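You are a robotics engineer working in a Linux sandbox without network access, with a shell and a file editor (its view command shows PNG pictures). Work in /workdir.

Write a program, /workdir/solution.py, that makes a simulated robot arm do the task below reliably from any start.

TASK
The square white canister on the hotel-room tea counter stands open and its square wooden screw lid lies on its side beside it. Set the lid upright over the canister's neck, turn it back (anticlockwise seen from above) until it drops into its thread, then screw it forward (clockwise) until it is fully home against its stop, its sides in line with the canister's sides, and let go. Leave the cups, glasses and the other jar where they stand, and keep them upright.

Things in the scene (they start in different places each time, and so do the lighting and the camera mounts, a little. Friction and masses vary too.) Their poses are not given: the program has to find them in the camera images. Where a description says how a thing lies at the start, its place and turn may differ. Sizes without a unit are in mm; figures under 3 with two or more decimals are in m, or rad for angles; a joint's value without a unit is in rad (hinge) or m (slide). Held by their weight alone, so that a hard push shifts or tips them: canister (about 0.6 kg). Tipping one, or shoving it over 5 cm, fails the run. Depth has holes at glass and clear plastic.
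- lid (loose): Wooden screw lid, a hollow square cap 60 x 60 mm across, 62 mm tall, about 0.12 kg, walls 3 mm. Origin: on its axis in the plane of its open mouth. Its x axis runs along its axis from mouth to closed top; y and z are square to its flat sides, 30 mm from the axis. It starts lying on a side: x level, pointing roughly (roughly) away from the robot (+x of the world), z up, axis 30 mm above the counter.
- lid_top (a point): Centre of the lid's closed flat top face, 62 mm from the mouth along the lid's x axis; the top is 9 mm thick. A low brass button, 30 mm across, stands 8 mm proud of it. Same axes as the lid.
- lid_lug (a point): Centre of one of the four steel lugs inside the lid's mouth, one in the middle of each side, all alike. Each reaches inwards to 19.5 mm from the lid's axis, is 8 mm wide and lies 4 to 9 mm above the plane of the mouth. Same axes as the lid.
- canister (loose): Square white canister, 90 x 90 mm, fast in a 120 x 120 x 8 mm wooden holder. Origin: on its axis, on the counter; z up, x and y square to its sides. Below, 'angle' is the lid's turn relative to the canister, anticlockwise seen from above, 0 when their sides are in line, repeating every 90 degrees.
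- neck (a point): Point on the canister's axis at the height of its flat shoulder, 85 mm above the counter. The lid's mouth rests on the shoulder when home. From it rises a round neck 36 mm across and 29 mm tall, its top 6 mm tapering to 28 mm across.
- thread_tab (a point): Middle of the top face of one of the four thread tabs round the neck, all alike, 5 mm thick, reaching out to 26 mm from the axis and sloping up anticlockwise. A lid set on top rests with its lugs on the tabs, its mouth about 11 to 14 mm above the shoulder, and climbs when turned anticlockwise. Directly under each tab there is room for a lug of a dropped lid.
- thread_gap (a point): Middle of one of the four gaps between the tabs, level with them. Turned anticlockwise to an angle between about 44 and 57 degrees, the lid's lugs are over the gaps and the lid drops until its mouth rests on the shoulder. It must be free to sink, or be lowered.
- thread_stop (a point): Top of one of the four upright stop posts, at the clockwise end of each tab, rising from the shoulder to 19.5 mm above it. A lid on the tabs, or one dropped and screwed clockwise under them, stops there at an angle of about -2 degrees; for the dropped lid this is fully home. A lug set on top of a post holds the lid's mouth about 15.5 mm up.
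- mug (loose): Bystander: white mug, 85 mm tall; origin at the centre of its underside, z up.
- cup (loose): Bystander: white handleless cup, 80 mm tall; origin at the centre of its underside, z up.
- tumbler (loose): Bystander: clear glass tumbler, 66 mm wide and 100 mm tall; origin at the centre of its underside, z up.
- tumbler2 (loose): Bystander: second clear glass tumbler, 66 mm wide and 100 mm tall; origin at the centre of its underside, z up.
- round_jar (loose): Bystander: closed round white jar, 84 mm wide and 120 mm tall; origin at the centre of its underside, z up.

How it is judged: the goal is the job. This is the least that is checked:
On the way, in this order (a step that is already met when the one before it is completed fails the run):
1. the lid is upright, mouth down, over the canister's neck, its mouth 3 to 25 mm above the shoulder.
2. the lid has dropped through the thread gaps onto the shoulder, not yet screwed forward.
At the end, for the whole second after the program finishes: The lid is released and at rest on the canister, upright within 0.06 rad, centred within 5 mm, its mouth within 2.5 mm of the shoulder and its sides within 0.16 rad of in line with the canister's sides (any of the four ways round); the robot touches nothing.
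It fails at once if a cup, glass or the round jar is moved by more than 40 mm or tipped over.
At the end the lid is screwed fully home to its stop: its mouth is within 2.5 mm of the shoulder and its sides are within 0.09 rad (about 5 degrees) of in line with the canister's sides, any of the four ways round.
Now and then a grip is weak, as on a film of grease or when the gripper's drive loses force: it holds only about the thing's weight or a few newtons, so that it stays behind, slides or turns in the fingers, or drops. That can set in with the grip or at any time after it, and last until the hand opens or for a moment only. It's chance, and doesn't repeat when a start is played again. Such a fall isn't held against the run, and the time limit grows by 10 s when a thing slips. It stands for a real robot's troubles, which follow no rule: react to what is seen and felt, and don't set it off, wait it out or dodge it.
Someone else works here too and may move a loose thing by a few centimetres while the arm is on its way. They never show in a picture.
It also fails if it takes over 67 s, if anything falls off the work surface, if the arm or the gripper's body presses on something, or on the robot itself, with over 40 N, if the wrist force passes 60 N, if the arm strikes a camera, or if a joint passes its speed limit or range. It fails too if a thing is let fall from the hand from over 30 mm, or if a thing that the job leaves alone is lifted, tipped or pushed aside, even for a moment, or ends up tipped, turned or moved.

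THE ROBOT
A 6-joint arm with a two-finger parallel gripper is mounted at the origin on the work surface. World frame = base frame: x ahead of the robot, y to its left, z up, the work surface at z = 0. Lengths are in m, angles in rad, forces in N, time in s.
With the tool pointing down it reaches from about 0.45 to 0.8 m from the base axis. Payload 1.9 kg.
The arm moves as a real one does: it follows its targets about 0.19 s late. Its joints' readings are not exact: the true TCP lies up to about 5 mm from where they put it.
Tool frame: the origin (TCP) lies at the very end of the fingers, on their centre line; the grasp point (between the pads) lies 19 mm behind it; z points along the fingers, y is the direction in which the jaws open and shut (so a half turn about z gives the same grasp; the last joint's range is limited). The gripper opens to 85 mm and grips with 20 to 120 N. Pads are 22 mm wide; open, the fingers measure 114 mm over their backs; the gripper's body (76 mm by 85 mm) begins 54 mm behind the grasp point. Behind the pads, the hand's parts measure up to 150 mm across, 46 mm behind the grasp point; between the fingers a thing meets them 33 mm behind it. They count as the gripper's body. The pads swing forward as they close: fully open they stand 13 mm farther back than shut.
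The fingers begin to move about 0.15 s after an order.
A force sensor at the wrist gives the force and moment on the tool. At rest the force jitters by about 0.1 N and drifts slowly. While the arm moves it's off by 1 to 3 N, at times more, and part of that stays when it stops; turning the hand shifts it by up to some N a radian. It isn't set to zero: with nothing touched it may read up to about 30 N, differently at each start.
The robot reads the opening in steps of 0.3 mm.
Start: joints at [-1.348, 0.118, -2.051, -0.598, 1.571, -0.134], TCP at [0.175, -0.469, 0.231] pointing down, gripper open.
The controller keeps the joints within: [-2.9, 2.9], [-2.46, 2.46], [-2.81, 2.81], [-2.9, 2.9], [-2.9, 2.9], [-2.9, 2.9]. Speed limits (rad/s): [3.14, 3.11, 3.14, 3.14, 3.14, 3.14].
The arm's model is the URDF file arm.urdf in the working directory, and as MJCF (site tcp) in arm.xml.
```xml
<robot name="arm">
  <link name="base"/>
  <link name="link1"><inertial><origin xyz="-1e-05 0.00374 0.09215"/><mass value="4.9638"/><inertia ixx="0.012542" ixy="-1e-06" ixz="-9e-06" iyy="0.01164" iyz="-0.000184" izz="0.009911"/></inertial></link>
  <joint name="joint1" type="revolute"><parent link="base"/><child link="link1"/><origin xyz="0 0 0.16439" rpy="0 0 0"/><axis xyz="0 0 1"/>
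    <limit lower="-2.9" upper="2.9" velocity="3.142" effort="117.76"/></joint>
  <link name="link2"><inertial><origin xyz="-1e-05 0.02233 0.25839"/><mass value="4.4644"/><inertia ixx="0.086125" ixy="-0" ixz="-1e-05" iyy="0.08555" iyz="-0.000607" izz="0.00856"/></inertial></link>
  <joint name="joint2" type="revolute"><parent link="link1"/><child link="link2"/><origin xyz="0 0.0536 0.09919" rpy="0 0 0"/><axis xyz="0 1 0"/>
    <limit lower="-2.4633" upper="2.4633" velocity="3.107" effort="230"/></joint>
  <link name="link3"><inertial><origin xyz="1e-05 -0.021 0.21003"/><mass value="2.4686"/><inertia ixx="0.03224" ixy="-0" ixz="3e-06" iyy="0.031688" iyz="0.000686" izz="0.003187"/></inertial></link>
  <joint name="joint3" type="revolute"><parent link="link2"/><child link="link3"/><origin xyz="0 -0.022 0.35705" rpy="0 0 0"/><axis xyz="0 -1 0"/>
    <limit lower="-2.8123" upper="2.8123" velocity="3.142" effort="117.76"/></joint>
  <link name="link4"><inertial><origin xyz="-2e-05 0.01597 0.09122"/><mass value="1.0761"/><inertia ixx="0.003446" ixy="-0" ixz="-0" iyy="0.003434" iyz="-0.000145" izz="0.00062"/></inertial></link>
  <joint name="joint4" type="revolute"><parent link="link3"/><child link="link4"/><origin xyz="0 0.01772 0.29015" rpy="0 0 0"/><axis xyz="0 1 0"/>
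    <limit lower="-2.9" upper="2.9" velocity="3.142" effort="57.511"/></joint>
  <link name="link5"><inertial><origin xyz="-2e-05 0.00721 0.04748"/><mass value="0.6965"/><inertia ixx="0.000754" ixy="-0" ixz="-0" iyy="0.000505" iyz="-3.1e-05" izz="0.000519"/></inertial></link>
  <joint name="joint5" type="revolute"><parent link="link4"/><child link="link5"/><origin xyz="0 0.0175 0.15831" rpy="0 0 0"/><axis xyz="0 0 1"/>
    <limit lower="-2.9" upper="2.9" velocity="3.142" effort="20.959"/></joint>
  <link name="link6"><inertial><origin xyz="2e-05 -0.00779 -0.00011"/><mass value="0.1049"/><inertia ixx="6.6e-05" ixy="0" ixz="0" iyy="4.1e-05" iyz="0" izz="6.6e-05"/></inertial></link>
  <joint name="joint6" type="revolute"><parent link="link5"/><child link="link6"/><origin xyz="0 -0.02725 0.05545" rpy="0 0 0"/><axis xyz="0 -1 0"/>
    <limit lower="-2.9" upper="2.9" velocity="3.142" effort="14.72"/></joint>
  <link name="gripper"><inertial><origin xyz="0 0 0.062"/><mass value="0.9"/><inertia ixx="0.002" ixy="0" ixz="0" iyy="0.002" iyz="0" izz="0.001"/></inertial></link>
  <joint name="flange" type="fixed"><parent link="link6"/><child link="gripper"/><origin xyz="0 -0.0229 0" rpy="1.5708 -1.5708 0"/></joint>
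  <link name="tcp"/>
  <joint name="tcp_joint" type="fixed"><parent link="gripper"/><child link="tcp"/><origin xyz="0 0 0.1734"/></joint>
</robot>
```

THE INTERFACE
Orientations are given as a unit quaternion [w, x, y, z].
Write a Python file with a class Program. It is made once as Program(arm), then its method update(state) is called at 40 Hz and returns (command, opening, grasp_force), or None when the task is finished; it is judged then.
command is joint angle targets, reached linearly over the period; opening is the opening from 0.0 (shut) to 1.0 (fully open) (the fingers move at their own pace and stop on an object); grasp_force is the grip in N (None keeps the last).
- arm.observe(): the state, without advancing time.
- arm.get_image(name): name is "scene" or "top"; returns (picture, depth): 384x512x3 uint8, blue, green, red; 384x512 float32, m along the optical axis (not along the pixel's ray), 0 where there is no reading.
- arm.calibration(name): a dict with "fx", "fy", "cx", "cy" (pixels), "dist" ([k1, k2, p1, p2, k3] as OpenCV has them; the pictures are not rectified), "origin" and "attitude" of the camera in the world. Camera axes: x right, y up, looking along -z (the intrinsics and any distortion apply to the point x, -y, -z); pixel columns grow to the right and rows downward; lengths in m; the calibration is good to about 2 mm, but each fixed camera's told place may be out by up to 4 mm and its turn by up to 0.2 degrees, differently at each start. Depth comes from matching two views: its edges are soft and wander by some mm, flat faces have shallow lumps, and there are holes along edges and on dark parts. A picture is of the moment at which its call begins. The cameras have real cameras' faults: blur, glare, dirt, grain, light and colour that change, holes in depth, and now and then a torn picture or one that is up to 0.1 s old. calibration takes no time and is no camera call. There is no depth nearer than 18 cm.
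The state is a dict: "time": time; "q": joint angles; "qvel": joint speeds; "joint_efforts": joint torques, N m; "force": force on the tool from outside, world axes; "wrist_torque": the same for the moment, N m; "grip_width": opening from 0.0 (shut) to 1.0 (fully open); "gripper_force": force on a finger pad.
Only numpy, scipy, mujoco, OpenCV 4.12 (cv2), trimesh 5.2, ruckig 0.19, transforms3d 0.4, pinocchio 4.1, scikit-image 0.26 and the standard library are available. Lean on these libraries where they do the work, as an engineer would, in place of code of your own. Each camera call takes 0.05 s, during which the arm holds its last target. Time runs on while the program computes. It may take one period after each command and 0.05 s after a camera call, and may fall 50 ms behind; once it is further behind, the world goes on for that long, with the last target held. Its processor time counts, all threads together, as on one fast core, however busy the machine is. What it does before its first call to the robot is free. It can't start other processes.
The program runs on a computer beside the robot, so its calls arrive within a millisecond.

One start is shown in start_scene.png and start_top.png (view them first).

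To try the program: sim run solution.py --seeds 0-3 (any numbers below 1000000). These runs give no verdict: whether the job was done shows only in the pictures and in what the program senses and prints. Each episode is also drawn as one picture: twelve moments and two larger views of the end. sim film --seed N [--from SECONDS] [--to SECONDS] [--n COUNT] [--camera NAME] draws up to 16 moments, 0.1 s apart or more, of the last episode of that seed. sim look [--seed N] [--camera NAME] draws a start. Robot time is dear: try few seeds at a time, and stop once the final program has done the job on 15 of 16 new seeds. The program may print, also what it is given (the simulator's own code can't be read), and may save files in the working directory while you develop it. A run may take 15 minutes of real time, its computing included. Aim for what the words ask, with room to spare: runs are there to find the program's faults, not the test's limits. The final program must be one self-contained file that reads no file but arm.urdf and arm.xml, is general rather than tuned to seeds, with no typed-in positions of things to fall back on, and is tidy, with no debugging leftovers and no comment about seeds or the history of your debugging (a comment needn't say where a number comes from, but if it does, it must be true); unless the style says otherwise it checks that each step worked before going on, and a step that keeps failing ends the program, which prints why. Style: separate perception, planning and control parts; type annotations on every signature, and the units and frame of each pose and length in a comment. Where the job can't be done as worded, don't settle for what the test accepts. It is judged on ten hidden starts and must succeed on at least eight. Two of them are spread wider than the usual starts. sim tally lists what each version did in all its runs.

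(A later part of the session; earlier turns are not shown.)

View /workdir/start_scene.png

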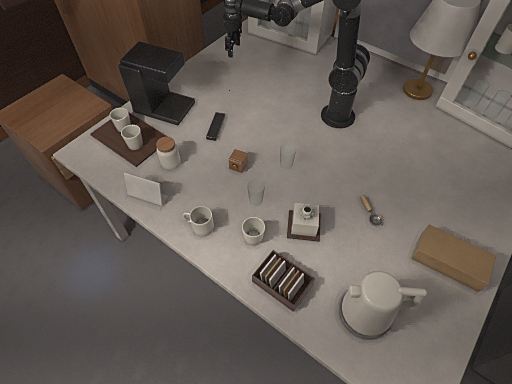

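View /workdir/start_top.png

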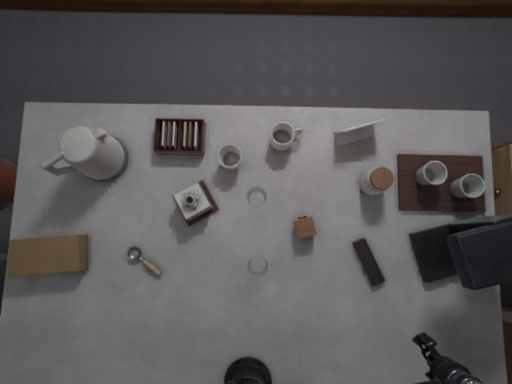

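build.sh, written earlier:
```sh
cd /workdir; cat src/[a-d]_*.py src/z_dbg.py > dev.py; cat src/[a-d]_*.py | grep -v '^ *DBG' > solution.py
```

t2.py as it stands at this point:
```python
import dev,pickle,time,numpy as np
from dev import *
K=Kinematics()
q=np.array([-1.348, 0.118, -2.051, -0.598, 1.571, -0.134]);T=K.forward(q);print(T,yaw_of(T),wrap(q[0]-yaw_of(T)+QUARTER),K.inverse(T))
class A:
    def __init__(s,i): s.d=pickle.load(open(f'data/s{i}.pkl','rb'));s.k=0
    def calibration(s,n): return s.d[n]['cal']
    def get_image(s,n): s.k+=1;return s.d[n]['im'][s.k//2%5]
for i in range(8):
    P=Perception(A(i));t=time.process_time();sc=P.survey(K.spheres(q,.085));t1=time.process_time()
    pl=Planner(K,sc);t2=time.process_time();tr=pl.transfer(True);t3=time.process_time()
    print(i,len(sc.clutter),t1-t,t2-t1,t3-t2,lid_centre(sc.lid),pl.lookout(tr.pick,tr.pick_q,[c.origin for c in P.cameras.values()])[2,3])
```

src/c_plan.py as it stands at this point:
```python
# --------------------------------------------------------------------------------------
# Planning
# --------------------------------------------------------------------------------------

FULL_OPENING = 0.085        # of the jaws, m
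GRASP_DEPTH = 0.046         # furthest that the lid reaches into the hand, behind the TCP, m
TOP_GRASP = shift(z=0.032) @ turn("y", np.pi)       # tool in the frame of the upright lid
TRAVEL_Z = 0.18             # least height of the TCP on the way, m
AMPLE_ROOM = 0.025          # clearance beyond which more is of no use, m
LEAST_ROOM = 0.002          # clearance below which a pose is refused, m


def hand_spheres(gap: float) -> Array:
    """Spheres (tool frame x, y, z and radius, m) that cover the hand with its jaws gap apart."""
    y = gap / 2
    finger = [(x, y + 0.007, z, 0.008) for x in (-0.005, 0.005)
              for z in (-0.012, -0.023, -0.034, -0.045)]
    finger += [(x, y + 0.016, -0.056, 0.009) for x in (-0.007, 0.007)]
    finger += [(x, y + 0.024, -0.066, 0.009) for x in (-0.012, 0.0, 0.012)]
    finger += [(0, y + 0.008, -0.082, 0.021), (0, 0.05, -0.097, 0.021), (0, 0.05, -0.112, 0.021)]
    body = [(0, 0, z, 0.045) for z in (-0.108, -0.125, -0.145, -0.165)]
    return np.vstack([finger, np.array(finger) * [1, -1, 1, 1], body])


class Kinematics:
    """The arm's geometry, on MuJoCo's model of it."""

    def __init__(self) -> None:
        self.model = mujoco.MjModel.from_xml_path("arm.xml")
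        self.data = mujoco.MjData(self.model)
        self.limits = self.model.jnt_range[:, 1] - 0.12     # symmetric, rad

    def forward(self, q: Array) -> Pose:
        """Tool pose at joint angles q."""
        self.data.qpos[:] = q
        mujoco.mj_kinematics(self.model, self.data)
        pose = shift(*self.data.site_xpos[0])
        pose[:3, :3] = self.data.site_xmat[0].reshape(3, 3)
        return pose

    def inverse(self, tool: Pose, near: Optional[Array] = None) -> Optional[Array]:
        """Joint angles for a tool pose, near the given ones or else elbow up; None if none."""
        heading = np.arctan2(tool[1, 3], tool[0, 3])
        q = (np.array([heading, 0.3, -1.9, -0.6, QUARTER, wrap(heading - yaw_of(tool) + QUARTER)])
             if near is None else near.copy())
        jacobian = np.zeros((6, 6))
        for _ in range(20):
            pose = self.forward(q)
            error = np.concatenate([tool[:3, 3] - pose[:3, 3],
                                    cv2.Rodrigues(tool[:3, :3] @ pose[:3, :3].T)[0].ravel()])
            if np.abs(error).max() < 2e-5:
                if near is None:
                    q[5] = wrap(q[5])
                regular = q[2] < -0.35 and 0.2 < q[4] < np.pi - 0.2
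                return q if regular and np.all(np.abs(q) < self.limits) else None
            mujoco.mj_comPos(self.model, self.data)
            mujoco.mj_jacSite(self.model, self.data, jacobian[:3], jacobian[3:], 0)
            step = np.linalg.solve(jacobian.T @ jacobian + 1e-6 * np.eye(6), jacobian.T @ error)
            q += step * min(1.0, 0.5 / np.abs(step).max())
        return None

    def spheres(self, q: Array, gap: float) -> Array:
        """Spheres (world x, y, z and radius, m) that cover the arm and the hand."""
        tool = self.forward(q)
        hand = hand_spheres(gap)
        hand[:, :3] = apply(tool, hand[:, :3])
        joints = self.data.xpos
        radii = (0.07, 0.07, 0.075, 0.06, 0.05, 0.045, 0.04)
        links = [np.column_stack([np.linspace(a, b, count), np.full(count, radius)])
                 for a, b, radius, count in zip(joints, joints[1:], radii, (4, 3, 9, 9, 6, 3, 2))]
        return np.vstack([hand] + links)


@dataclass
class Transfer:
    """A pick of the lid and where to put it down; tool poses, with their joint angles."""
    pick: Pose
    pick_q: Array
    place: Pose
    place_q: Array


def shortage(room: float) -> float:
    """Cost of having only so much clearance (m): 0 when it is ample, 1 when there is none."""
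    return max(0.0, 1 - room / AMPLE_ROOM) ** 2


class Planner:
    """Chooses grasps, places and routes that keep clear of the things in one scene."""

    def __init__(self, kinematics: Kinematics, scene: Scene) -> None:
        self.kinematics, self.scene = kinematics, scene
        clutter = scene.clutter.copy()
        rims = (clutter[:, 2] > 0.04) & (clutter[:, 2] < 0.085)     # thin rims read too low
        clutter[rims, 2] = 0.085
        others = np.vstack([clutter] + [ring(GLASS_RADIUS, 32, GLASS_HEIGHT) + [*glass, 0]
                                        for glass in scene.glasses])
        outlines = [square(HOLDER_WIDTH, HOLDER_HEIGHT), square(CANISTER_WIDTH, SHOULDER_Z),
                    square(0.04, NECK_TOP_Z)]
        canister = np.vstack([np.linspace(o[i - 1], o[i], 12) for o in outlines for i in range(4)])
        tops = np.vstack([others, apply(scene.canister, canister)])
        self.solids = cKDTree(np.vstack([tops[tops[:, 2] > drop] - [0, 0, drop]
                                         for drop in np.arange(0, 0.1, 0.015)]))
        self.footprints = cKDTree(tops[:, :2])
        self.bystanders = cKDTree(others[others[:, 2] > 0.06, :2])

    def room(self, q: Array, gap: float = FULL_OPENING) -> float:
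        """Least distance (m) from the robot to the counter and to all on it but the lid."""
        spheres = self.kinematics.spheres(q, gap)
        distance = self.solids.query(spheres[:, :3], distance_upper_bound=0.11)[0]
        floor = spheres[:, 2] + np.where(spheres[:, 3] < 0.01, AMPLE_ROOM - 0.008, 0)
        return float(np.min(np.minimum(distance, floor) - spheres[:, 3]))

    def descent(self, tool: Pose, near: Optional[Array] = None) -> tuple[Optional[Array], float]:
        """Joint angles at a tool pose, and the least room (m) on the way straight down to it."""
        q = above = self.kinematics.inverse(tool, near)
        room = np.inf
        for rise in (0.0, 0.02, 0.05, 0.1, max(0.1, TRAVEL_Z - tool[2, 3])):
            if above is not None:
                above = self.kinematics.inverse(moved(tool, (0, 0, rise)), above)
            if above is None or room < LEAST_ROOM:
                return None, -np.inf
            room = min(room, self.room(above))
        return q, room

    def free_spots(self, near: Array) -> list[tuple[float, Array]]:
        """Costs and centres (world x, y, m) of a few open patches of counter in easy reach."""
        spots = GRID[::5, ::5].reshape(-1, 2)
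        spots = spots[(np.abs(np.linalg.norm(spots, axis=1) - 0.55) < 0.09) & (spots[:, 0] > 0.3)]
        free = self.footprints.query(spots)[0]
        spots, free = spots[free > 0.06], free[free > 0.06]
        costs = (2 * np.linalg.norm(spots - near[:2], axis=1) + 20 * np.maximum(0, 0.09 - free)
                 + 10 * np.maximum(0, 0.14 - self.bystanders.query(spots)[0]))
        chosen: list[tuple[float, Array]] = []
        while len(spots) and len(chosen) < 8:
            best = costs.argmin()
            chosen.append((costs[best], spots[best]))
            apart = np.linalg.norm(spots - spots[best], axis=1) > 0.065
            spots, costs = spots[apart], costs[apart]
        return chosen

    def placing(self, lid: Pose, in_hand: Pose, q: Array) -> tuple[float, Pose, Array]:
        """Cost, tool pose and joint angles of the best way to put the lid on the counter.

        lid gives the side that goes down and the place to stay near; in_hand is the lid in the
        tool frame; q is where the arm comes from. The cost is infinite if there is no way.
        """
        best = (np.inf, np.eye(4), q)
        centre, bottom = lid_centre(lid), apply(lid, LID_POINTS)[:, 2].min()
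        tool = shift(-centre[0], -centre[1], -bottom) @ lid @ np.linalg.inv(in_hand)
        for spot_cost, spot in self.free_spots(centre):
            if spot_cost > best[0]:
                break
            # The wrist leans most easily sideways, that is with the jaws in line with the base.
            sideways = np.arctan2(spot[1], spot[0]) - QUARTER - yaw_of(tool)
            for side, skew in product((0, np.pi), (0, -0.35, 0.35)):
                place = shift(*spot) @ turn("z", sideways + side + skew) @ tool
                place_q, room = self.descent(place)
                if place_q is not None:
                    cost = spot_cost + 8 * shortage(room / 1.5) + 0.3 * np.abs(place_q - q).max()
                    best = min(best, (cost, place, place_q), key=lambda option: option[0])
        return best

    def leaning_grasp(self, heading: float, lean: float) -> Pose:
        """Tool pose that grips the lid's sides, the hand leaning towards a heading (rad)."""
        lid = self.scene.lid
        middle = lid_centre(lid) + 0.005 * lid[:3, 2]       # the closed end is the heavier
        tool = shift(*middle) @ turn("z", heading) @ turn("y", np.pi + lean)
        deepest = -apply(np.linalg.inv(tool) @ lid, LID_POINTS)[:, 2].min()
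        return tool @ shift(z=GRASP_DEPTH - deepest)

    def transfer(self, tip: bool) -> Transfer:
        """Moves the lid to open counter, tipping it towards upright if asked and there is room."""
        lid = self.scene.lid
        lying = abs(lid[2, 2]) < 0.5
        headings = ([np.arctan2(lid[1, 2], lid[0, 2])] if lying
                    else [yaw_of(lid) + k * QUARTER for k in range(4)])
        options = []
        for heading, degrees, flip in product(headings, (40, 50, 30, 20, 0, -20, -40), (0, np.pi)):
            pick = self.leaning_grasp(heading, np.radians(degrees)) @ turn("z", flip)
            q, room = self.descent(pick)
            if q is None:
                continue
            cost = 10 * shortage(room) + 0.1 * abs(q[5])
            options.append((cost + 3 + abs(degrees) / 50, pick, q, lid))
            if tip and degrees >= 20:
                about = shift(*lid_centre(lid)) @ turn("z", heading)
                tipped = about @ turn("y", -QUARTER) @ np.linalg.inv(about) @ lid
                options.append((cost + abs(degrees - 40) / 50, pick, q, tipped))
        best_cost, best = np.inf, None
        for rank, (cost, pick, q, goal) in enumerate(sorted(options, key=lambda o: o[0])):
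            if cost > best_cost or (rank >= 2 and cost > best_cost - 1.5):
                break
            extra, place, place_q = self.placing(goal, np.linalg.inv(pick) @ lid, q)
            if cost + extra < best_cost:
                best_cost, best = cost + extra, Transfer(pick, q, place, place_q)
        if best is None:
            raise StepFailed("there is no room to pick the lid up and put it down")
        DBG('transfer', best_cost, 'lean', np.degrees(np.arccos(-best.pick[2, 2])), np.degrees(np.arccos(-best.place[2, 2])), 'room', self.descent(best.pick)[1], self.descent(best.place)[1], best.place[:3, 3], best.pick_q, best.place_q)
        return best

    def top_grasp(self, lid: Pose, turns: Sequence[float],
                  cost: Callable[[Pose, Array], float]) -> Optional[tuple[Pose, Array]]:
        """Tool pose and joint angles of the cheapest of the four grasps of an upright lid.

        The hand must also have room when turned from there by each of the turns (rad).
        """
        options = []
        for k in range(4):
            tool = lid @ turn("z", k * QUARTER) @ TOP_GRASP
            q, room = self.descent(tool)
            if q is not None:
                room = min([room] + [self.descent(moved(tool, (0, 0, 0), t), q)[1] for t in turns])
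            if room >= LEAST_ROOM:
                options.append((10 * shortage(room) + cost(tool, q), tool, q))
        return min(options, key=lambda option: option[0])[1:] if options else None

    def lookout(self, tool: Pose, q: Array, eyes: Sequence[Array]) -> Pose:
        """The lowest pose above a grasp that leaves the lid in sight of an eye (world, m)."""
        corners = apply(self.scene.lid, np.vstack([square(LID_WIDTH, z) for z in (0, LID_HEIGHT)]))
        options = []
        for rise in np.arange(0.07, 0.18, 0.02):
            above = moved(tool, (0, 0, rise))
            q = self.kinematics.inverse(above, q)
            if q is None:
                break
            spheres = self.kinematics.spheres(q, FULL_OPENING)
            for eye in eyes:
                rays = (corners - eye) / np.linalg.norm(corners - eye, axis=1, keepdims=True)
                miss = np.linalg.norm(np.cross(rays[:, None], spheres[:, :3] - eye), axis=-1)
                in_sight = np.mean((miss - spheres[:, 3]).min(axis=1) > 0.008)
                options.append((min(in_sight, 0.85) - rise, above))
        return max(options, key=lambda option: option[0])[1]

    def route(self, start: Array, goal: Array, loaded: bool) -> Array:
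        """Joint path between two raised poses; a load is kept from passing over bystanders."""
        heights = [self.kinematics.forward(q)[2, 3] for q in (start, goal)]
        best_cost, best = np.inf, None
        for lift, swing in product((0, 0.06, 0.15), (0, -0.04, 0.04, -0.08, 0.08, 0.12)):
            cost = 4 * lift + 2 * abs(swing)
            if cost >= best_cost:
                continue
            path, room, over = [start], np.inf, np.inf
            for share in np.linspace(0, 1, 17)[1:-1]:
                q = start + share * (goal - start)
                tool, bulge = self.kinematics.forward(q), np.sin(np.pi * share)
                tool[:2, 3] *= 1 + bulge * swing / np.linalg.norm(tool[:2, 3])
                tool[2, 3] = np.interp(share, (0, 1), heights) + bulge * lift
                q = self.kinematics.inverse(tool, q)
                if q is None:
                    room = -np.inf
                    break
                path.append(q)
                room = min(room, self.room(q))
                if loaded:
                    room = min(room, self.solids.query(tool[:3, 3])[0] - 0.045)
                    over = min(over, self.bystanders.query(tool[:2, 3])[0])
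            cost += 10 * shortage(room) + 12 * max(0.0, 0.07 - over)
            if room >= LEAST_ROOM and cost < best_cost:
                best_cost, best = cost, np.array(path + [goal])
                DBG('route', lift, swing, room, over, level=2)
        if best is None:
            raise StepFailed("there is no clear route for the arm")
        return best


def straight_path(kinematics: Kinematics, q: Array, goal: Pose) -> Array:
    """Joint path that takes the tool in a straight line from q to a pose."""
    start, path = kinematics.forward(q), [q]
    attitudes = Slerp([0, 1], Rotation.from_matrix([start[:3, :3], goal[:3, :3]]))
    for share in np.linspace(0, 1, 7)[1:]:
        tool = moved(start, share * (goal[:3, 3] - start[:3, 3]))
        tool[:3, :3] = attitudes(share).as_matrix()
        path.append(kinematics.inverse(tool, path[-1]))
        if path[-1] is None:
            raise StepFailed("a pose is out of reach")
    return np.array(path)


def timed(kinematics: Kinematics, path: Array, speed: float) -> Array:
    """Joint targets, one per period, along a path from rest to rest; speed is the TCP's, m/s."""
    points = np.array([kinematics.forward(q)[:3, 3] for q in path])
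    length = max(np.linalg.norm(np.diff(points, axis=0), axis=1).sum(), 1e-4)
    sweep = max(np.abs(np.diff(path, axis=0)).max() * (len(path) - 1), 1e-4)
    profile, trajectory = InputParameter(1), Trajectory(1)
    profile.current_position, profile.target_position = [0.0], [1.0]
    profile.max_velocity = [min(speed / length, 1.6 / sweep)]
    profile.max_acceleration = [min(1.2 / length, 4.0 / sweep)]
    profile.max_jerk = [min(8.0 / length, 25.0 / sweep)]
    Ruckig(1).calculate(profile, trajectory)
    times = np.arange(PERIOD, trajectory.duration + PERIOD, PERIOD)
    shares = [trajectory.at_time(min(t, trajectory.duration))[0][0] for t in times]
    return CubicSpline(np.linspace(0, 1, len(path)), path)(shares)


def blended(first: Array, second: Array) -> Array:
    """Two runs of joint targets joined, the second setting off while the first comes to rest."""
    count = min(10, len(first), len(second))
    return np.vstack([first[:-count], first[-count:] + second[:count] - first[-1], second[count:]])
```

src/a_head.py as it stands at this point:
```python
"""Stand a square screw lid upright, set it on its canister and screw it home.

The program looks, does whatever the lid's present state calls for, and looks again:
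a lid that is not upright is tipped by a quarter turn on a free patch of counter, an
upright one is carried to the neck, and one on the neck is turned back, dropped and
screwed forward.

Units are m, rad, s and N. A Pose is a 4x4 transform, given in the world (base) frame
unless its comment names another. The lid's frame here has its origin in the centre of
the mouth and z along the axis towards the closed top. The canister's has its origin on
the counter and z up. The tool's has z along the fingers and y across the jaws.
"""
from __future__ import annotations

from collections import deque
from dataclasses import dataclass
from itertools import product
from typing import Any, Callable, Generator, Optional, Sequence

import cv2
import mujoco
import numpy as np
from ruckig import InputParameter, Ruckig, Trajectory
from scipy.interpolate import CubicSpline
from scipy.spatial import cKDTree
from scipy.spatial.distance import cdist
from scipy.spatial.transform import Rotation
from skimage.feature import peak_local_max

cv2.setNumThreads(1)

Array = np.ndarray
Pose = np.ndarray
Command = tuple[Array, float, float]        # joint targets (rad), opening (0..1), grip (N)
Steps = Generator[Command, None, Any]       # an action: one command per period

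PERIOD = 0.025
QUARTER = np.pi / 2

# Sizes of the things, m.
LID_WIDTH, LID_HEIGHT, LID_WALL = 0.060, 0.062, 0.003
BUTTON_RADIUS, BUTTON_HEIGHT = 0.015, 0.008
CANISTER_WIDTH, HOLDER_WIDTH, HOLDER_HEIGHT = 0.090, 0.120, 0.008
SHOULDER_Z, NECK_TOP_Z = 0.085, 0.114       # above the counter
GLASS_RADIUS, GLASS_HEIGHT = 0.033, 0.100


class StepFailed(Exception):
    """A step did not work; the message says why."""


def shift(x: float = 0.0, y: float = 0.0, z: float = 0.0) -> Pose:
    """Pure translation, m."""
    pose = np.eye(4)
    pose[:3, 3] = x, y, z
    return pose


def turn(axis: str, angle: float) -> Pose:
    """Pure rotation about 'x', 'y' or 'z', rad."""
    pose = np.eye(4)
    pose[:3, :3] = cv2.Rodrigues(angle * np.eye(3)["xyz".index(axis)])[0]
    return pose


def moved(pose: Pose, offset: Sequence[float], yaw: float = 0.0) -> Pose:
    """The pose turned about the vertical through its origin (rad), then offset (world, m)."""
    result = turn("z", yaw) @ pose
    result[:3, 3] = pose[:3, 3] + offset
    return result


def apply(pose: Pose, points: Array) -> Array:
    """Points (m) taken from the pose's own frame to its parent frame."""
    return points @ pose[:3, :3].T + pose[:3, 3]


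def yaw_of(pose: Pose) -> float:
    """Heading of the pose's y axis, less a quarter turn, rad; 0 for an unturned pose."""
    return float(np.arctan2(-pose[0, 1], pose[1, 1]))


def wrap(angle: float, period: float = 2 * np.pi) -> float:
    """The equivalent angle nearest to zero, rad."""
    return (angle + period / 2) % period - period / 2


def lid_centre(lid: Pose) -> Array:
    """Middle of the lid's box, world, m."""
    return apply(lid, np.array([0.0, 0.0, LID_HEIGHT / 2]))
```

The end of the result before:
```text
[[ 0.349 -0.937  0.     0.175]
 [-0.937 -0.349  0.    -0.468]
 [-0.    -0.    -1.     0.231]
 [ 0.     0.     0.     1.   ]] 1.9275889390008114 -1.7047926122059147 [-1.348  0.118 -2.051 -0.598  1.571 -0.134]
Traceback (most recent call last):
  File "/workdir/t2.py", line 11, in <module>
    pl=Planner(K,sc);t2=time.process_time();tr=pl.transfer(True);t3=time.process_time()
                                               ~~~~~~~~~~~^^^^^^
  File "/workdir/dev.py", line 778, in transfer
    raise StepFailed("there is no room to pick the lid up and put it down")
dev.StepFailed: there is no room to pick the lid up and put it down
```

```bash
cd /workdir; sed -i 's/wrap(heading - yaw_of(tool) + QUARTER)/wrap(heading - yaw_of(tool) + np.pi)/' src/c_plan.py; sed -i 's/import Rotation$/import Rotation, Slerp/' src/a_head.py; sh build.sh; cat > t3.py <<'E'
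exec(open('t2.py').read().split('for i in range(8)')[0])
for i in (0,1,3):
    P=Perception(A(i));sc=P.survey(K.spheres(q,.085));pl=Planner(K,sc)
    h=np.arctan2(sc.lid[1,2],sc.lid[0,2]);print(i,lid_centre(sc.lid),sc.glasses,len(sc.clutter))
    for dg in (50,40,20,0,-20):
        T=pl.leaning_grasp(h,np.radians(dg));qq=K.inverse(T)
        if qq is None: print(dg,None);continue
        s=K.spheres(qq,.085);d,j=pl.solids.query(s[:,:3]);k=np.argmin(d-s[:,3])
        print(dg,T[:3,3],qq,round(pl.room(qq),4),s[k],pl.solids.data[j[k]],(s[:,2]-s[:,3]).min())
E
python3 t3.py
```

```text
[[ 0.349 -0.937  0.     0.175]
 [-0.937 -0.349  0.    -0.468]
 [-0.    -0.    -1.     0.231]
 [ 0.     0.     0.     1.   ]] 1.9275889390008114 -1.7047926122059147 [-1.348  0.118 -2.051 -0.598  1.571 -0.134]
0 [ 0.528 -0.07   0.03 ] [[ 0.668 -0.012]
 [ 0.432 -0.028]] 1680
50 None
40 None
20 [ 0.529 -0.07   0.022] [-0.199  0.705 -1.816 -0.627  1.435  2.756] -0.07 [0.549 0.003 0.08  0.009] [0.558 0.026 0.085] -0.07
0 [ 0.532 -0.069  0.014] [-0.253  0.773 -2.126 -1.328  1.571  2.68 ] -0.07 [ 0.53  -0.001  0.08   0.009] [0.558 0.026 0.085] -0.07
-20 [ 0.534 -0.069  0.025] [-0.325  0.994 -2.289 -2.016  1.746  2.635] -0.07 [ 0.491 -0.026  0.116  0.021] [ 0.465 -0.025  0.1  ] -0.07
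1 [0.548 0.309 0.03 ] [[0.632 0.02 ]
 [0.412 0.02 ]] 1599
50 [0.548 0.309 0.026] [ 0.261  1.157 -0.714  0.49   1.989 -2.759] -0.07 [0.575 0.353 0.03  0.008] [0.558 0.359 0.018] -0.07
40 [0.549 0.309 0.025] [ 0.28   1.007 -1.048  0.128  1.93  -2.678] -0.07 [0.575 0.353 0.031 0.008] [0.558 0.359 0.018] -0.07
20 [0.55  0.309 0.022] [ 0.333  0.862 -1.488 -0.494  1.774 -2.539] -0.07 [0.564 0.356 0.035 0.008] [0.558 0.359 0.018] -0.07
0 [0.553 0.308 0.014] [ 0.402  0.879 -1.756 -1.065  1.571 -2.441] -0.07 [0.563 0.357 0.026 0.008] [0.558 0.359 0.018] -0.07
-20 [0.555 0.307 0.025] [ 0.486  0.983 -1.894 -1.558  1.327 -2.389] -0.07 [0.561 0.357 0.034 0.008] [0.558 0.359 0.018] -0.07
3 [0.598 0.077 0.03 ] [[ 0.664 -0.012]
 [ 0.44  -0.012]] 1826
50 None
40 None
20 None
0 None
-20 [0.604 0.075 0.025] [ 0.062  1.005 -2.022 -1.779  1.438 -2.767] -0.07 [0.589 0.028 0.038 0.008] [0.635 0.004 0.04 ] -0.07
```

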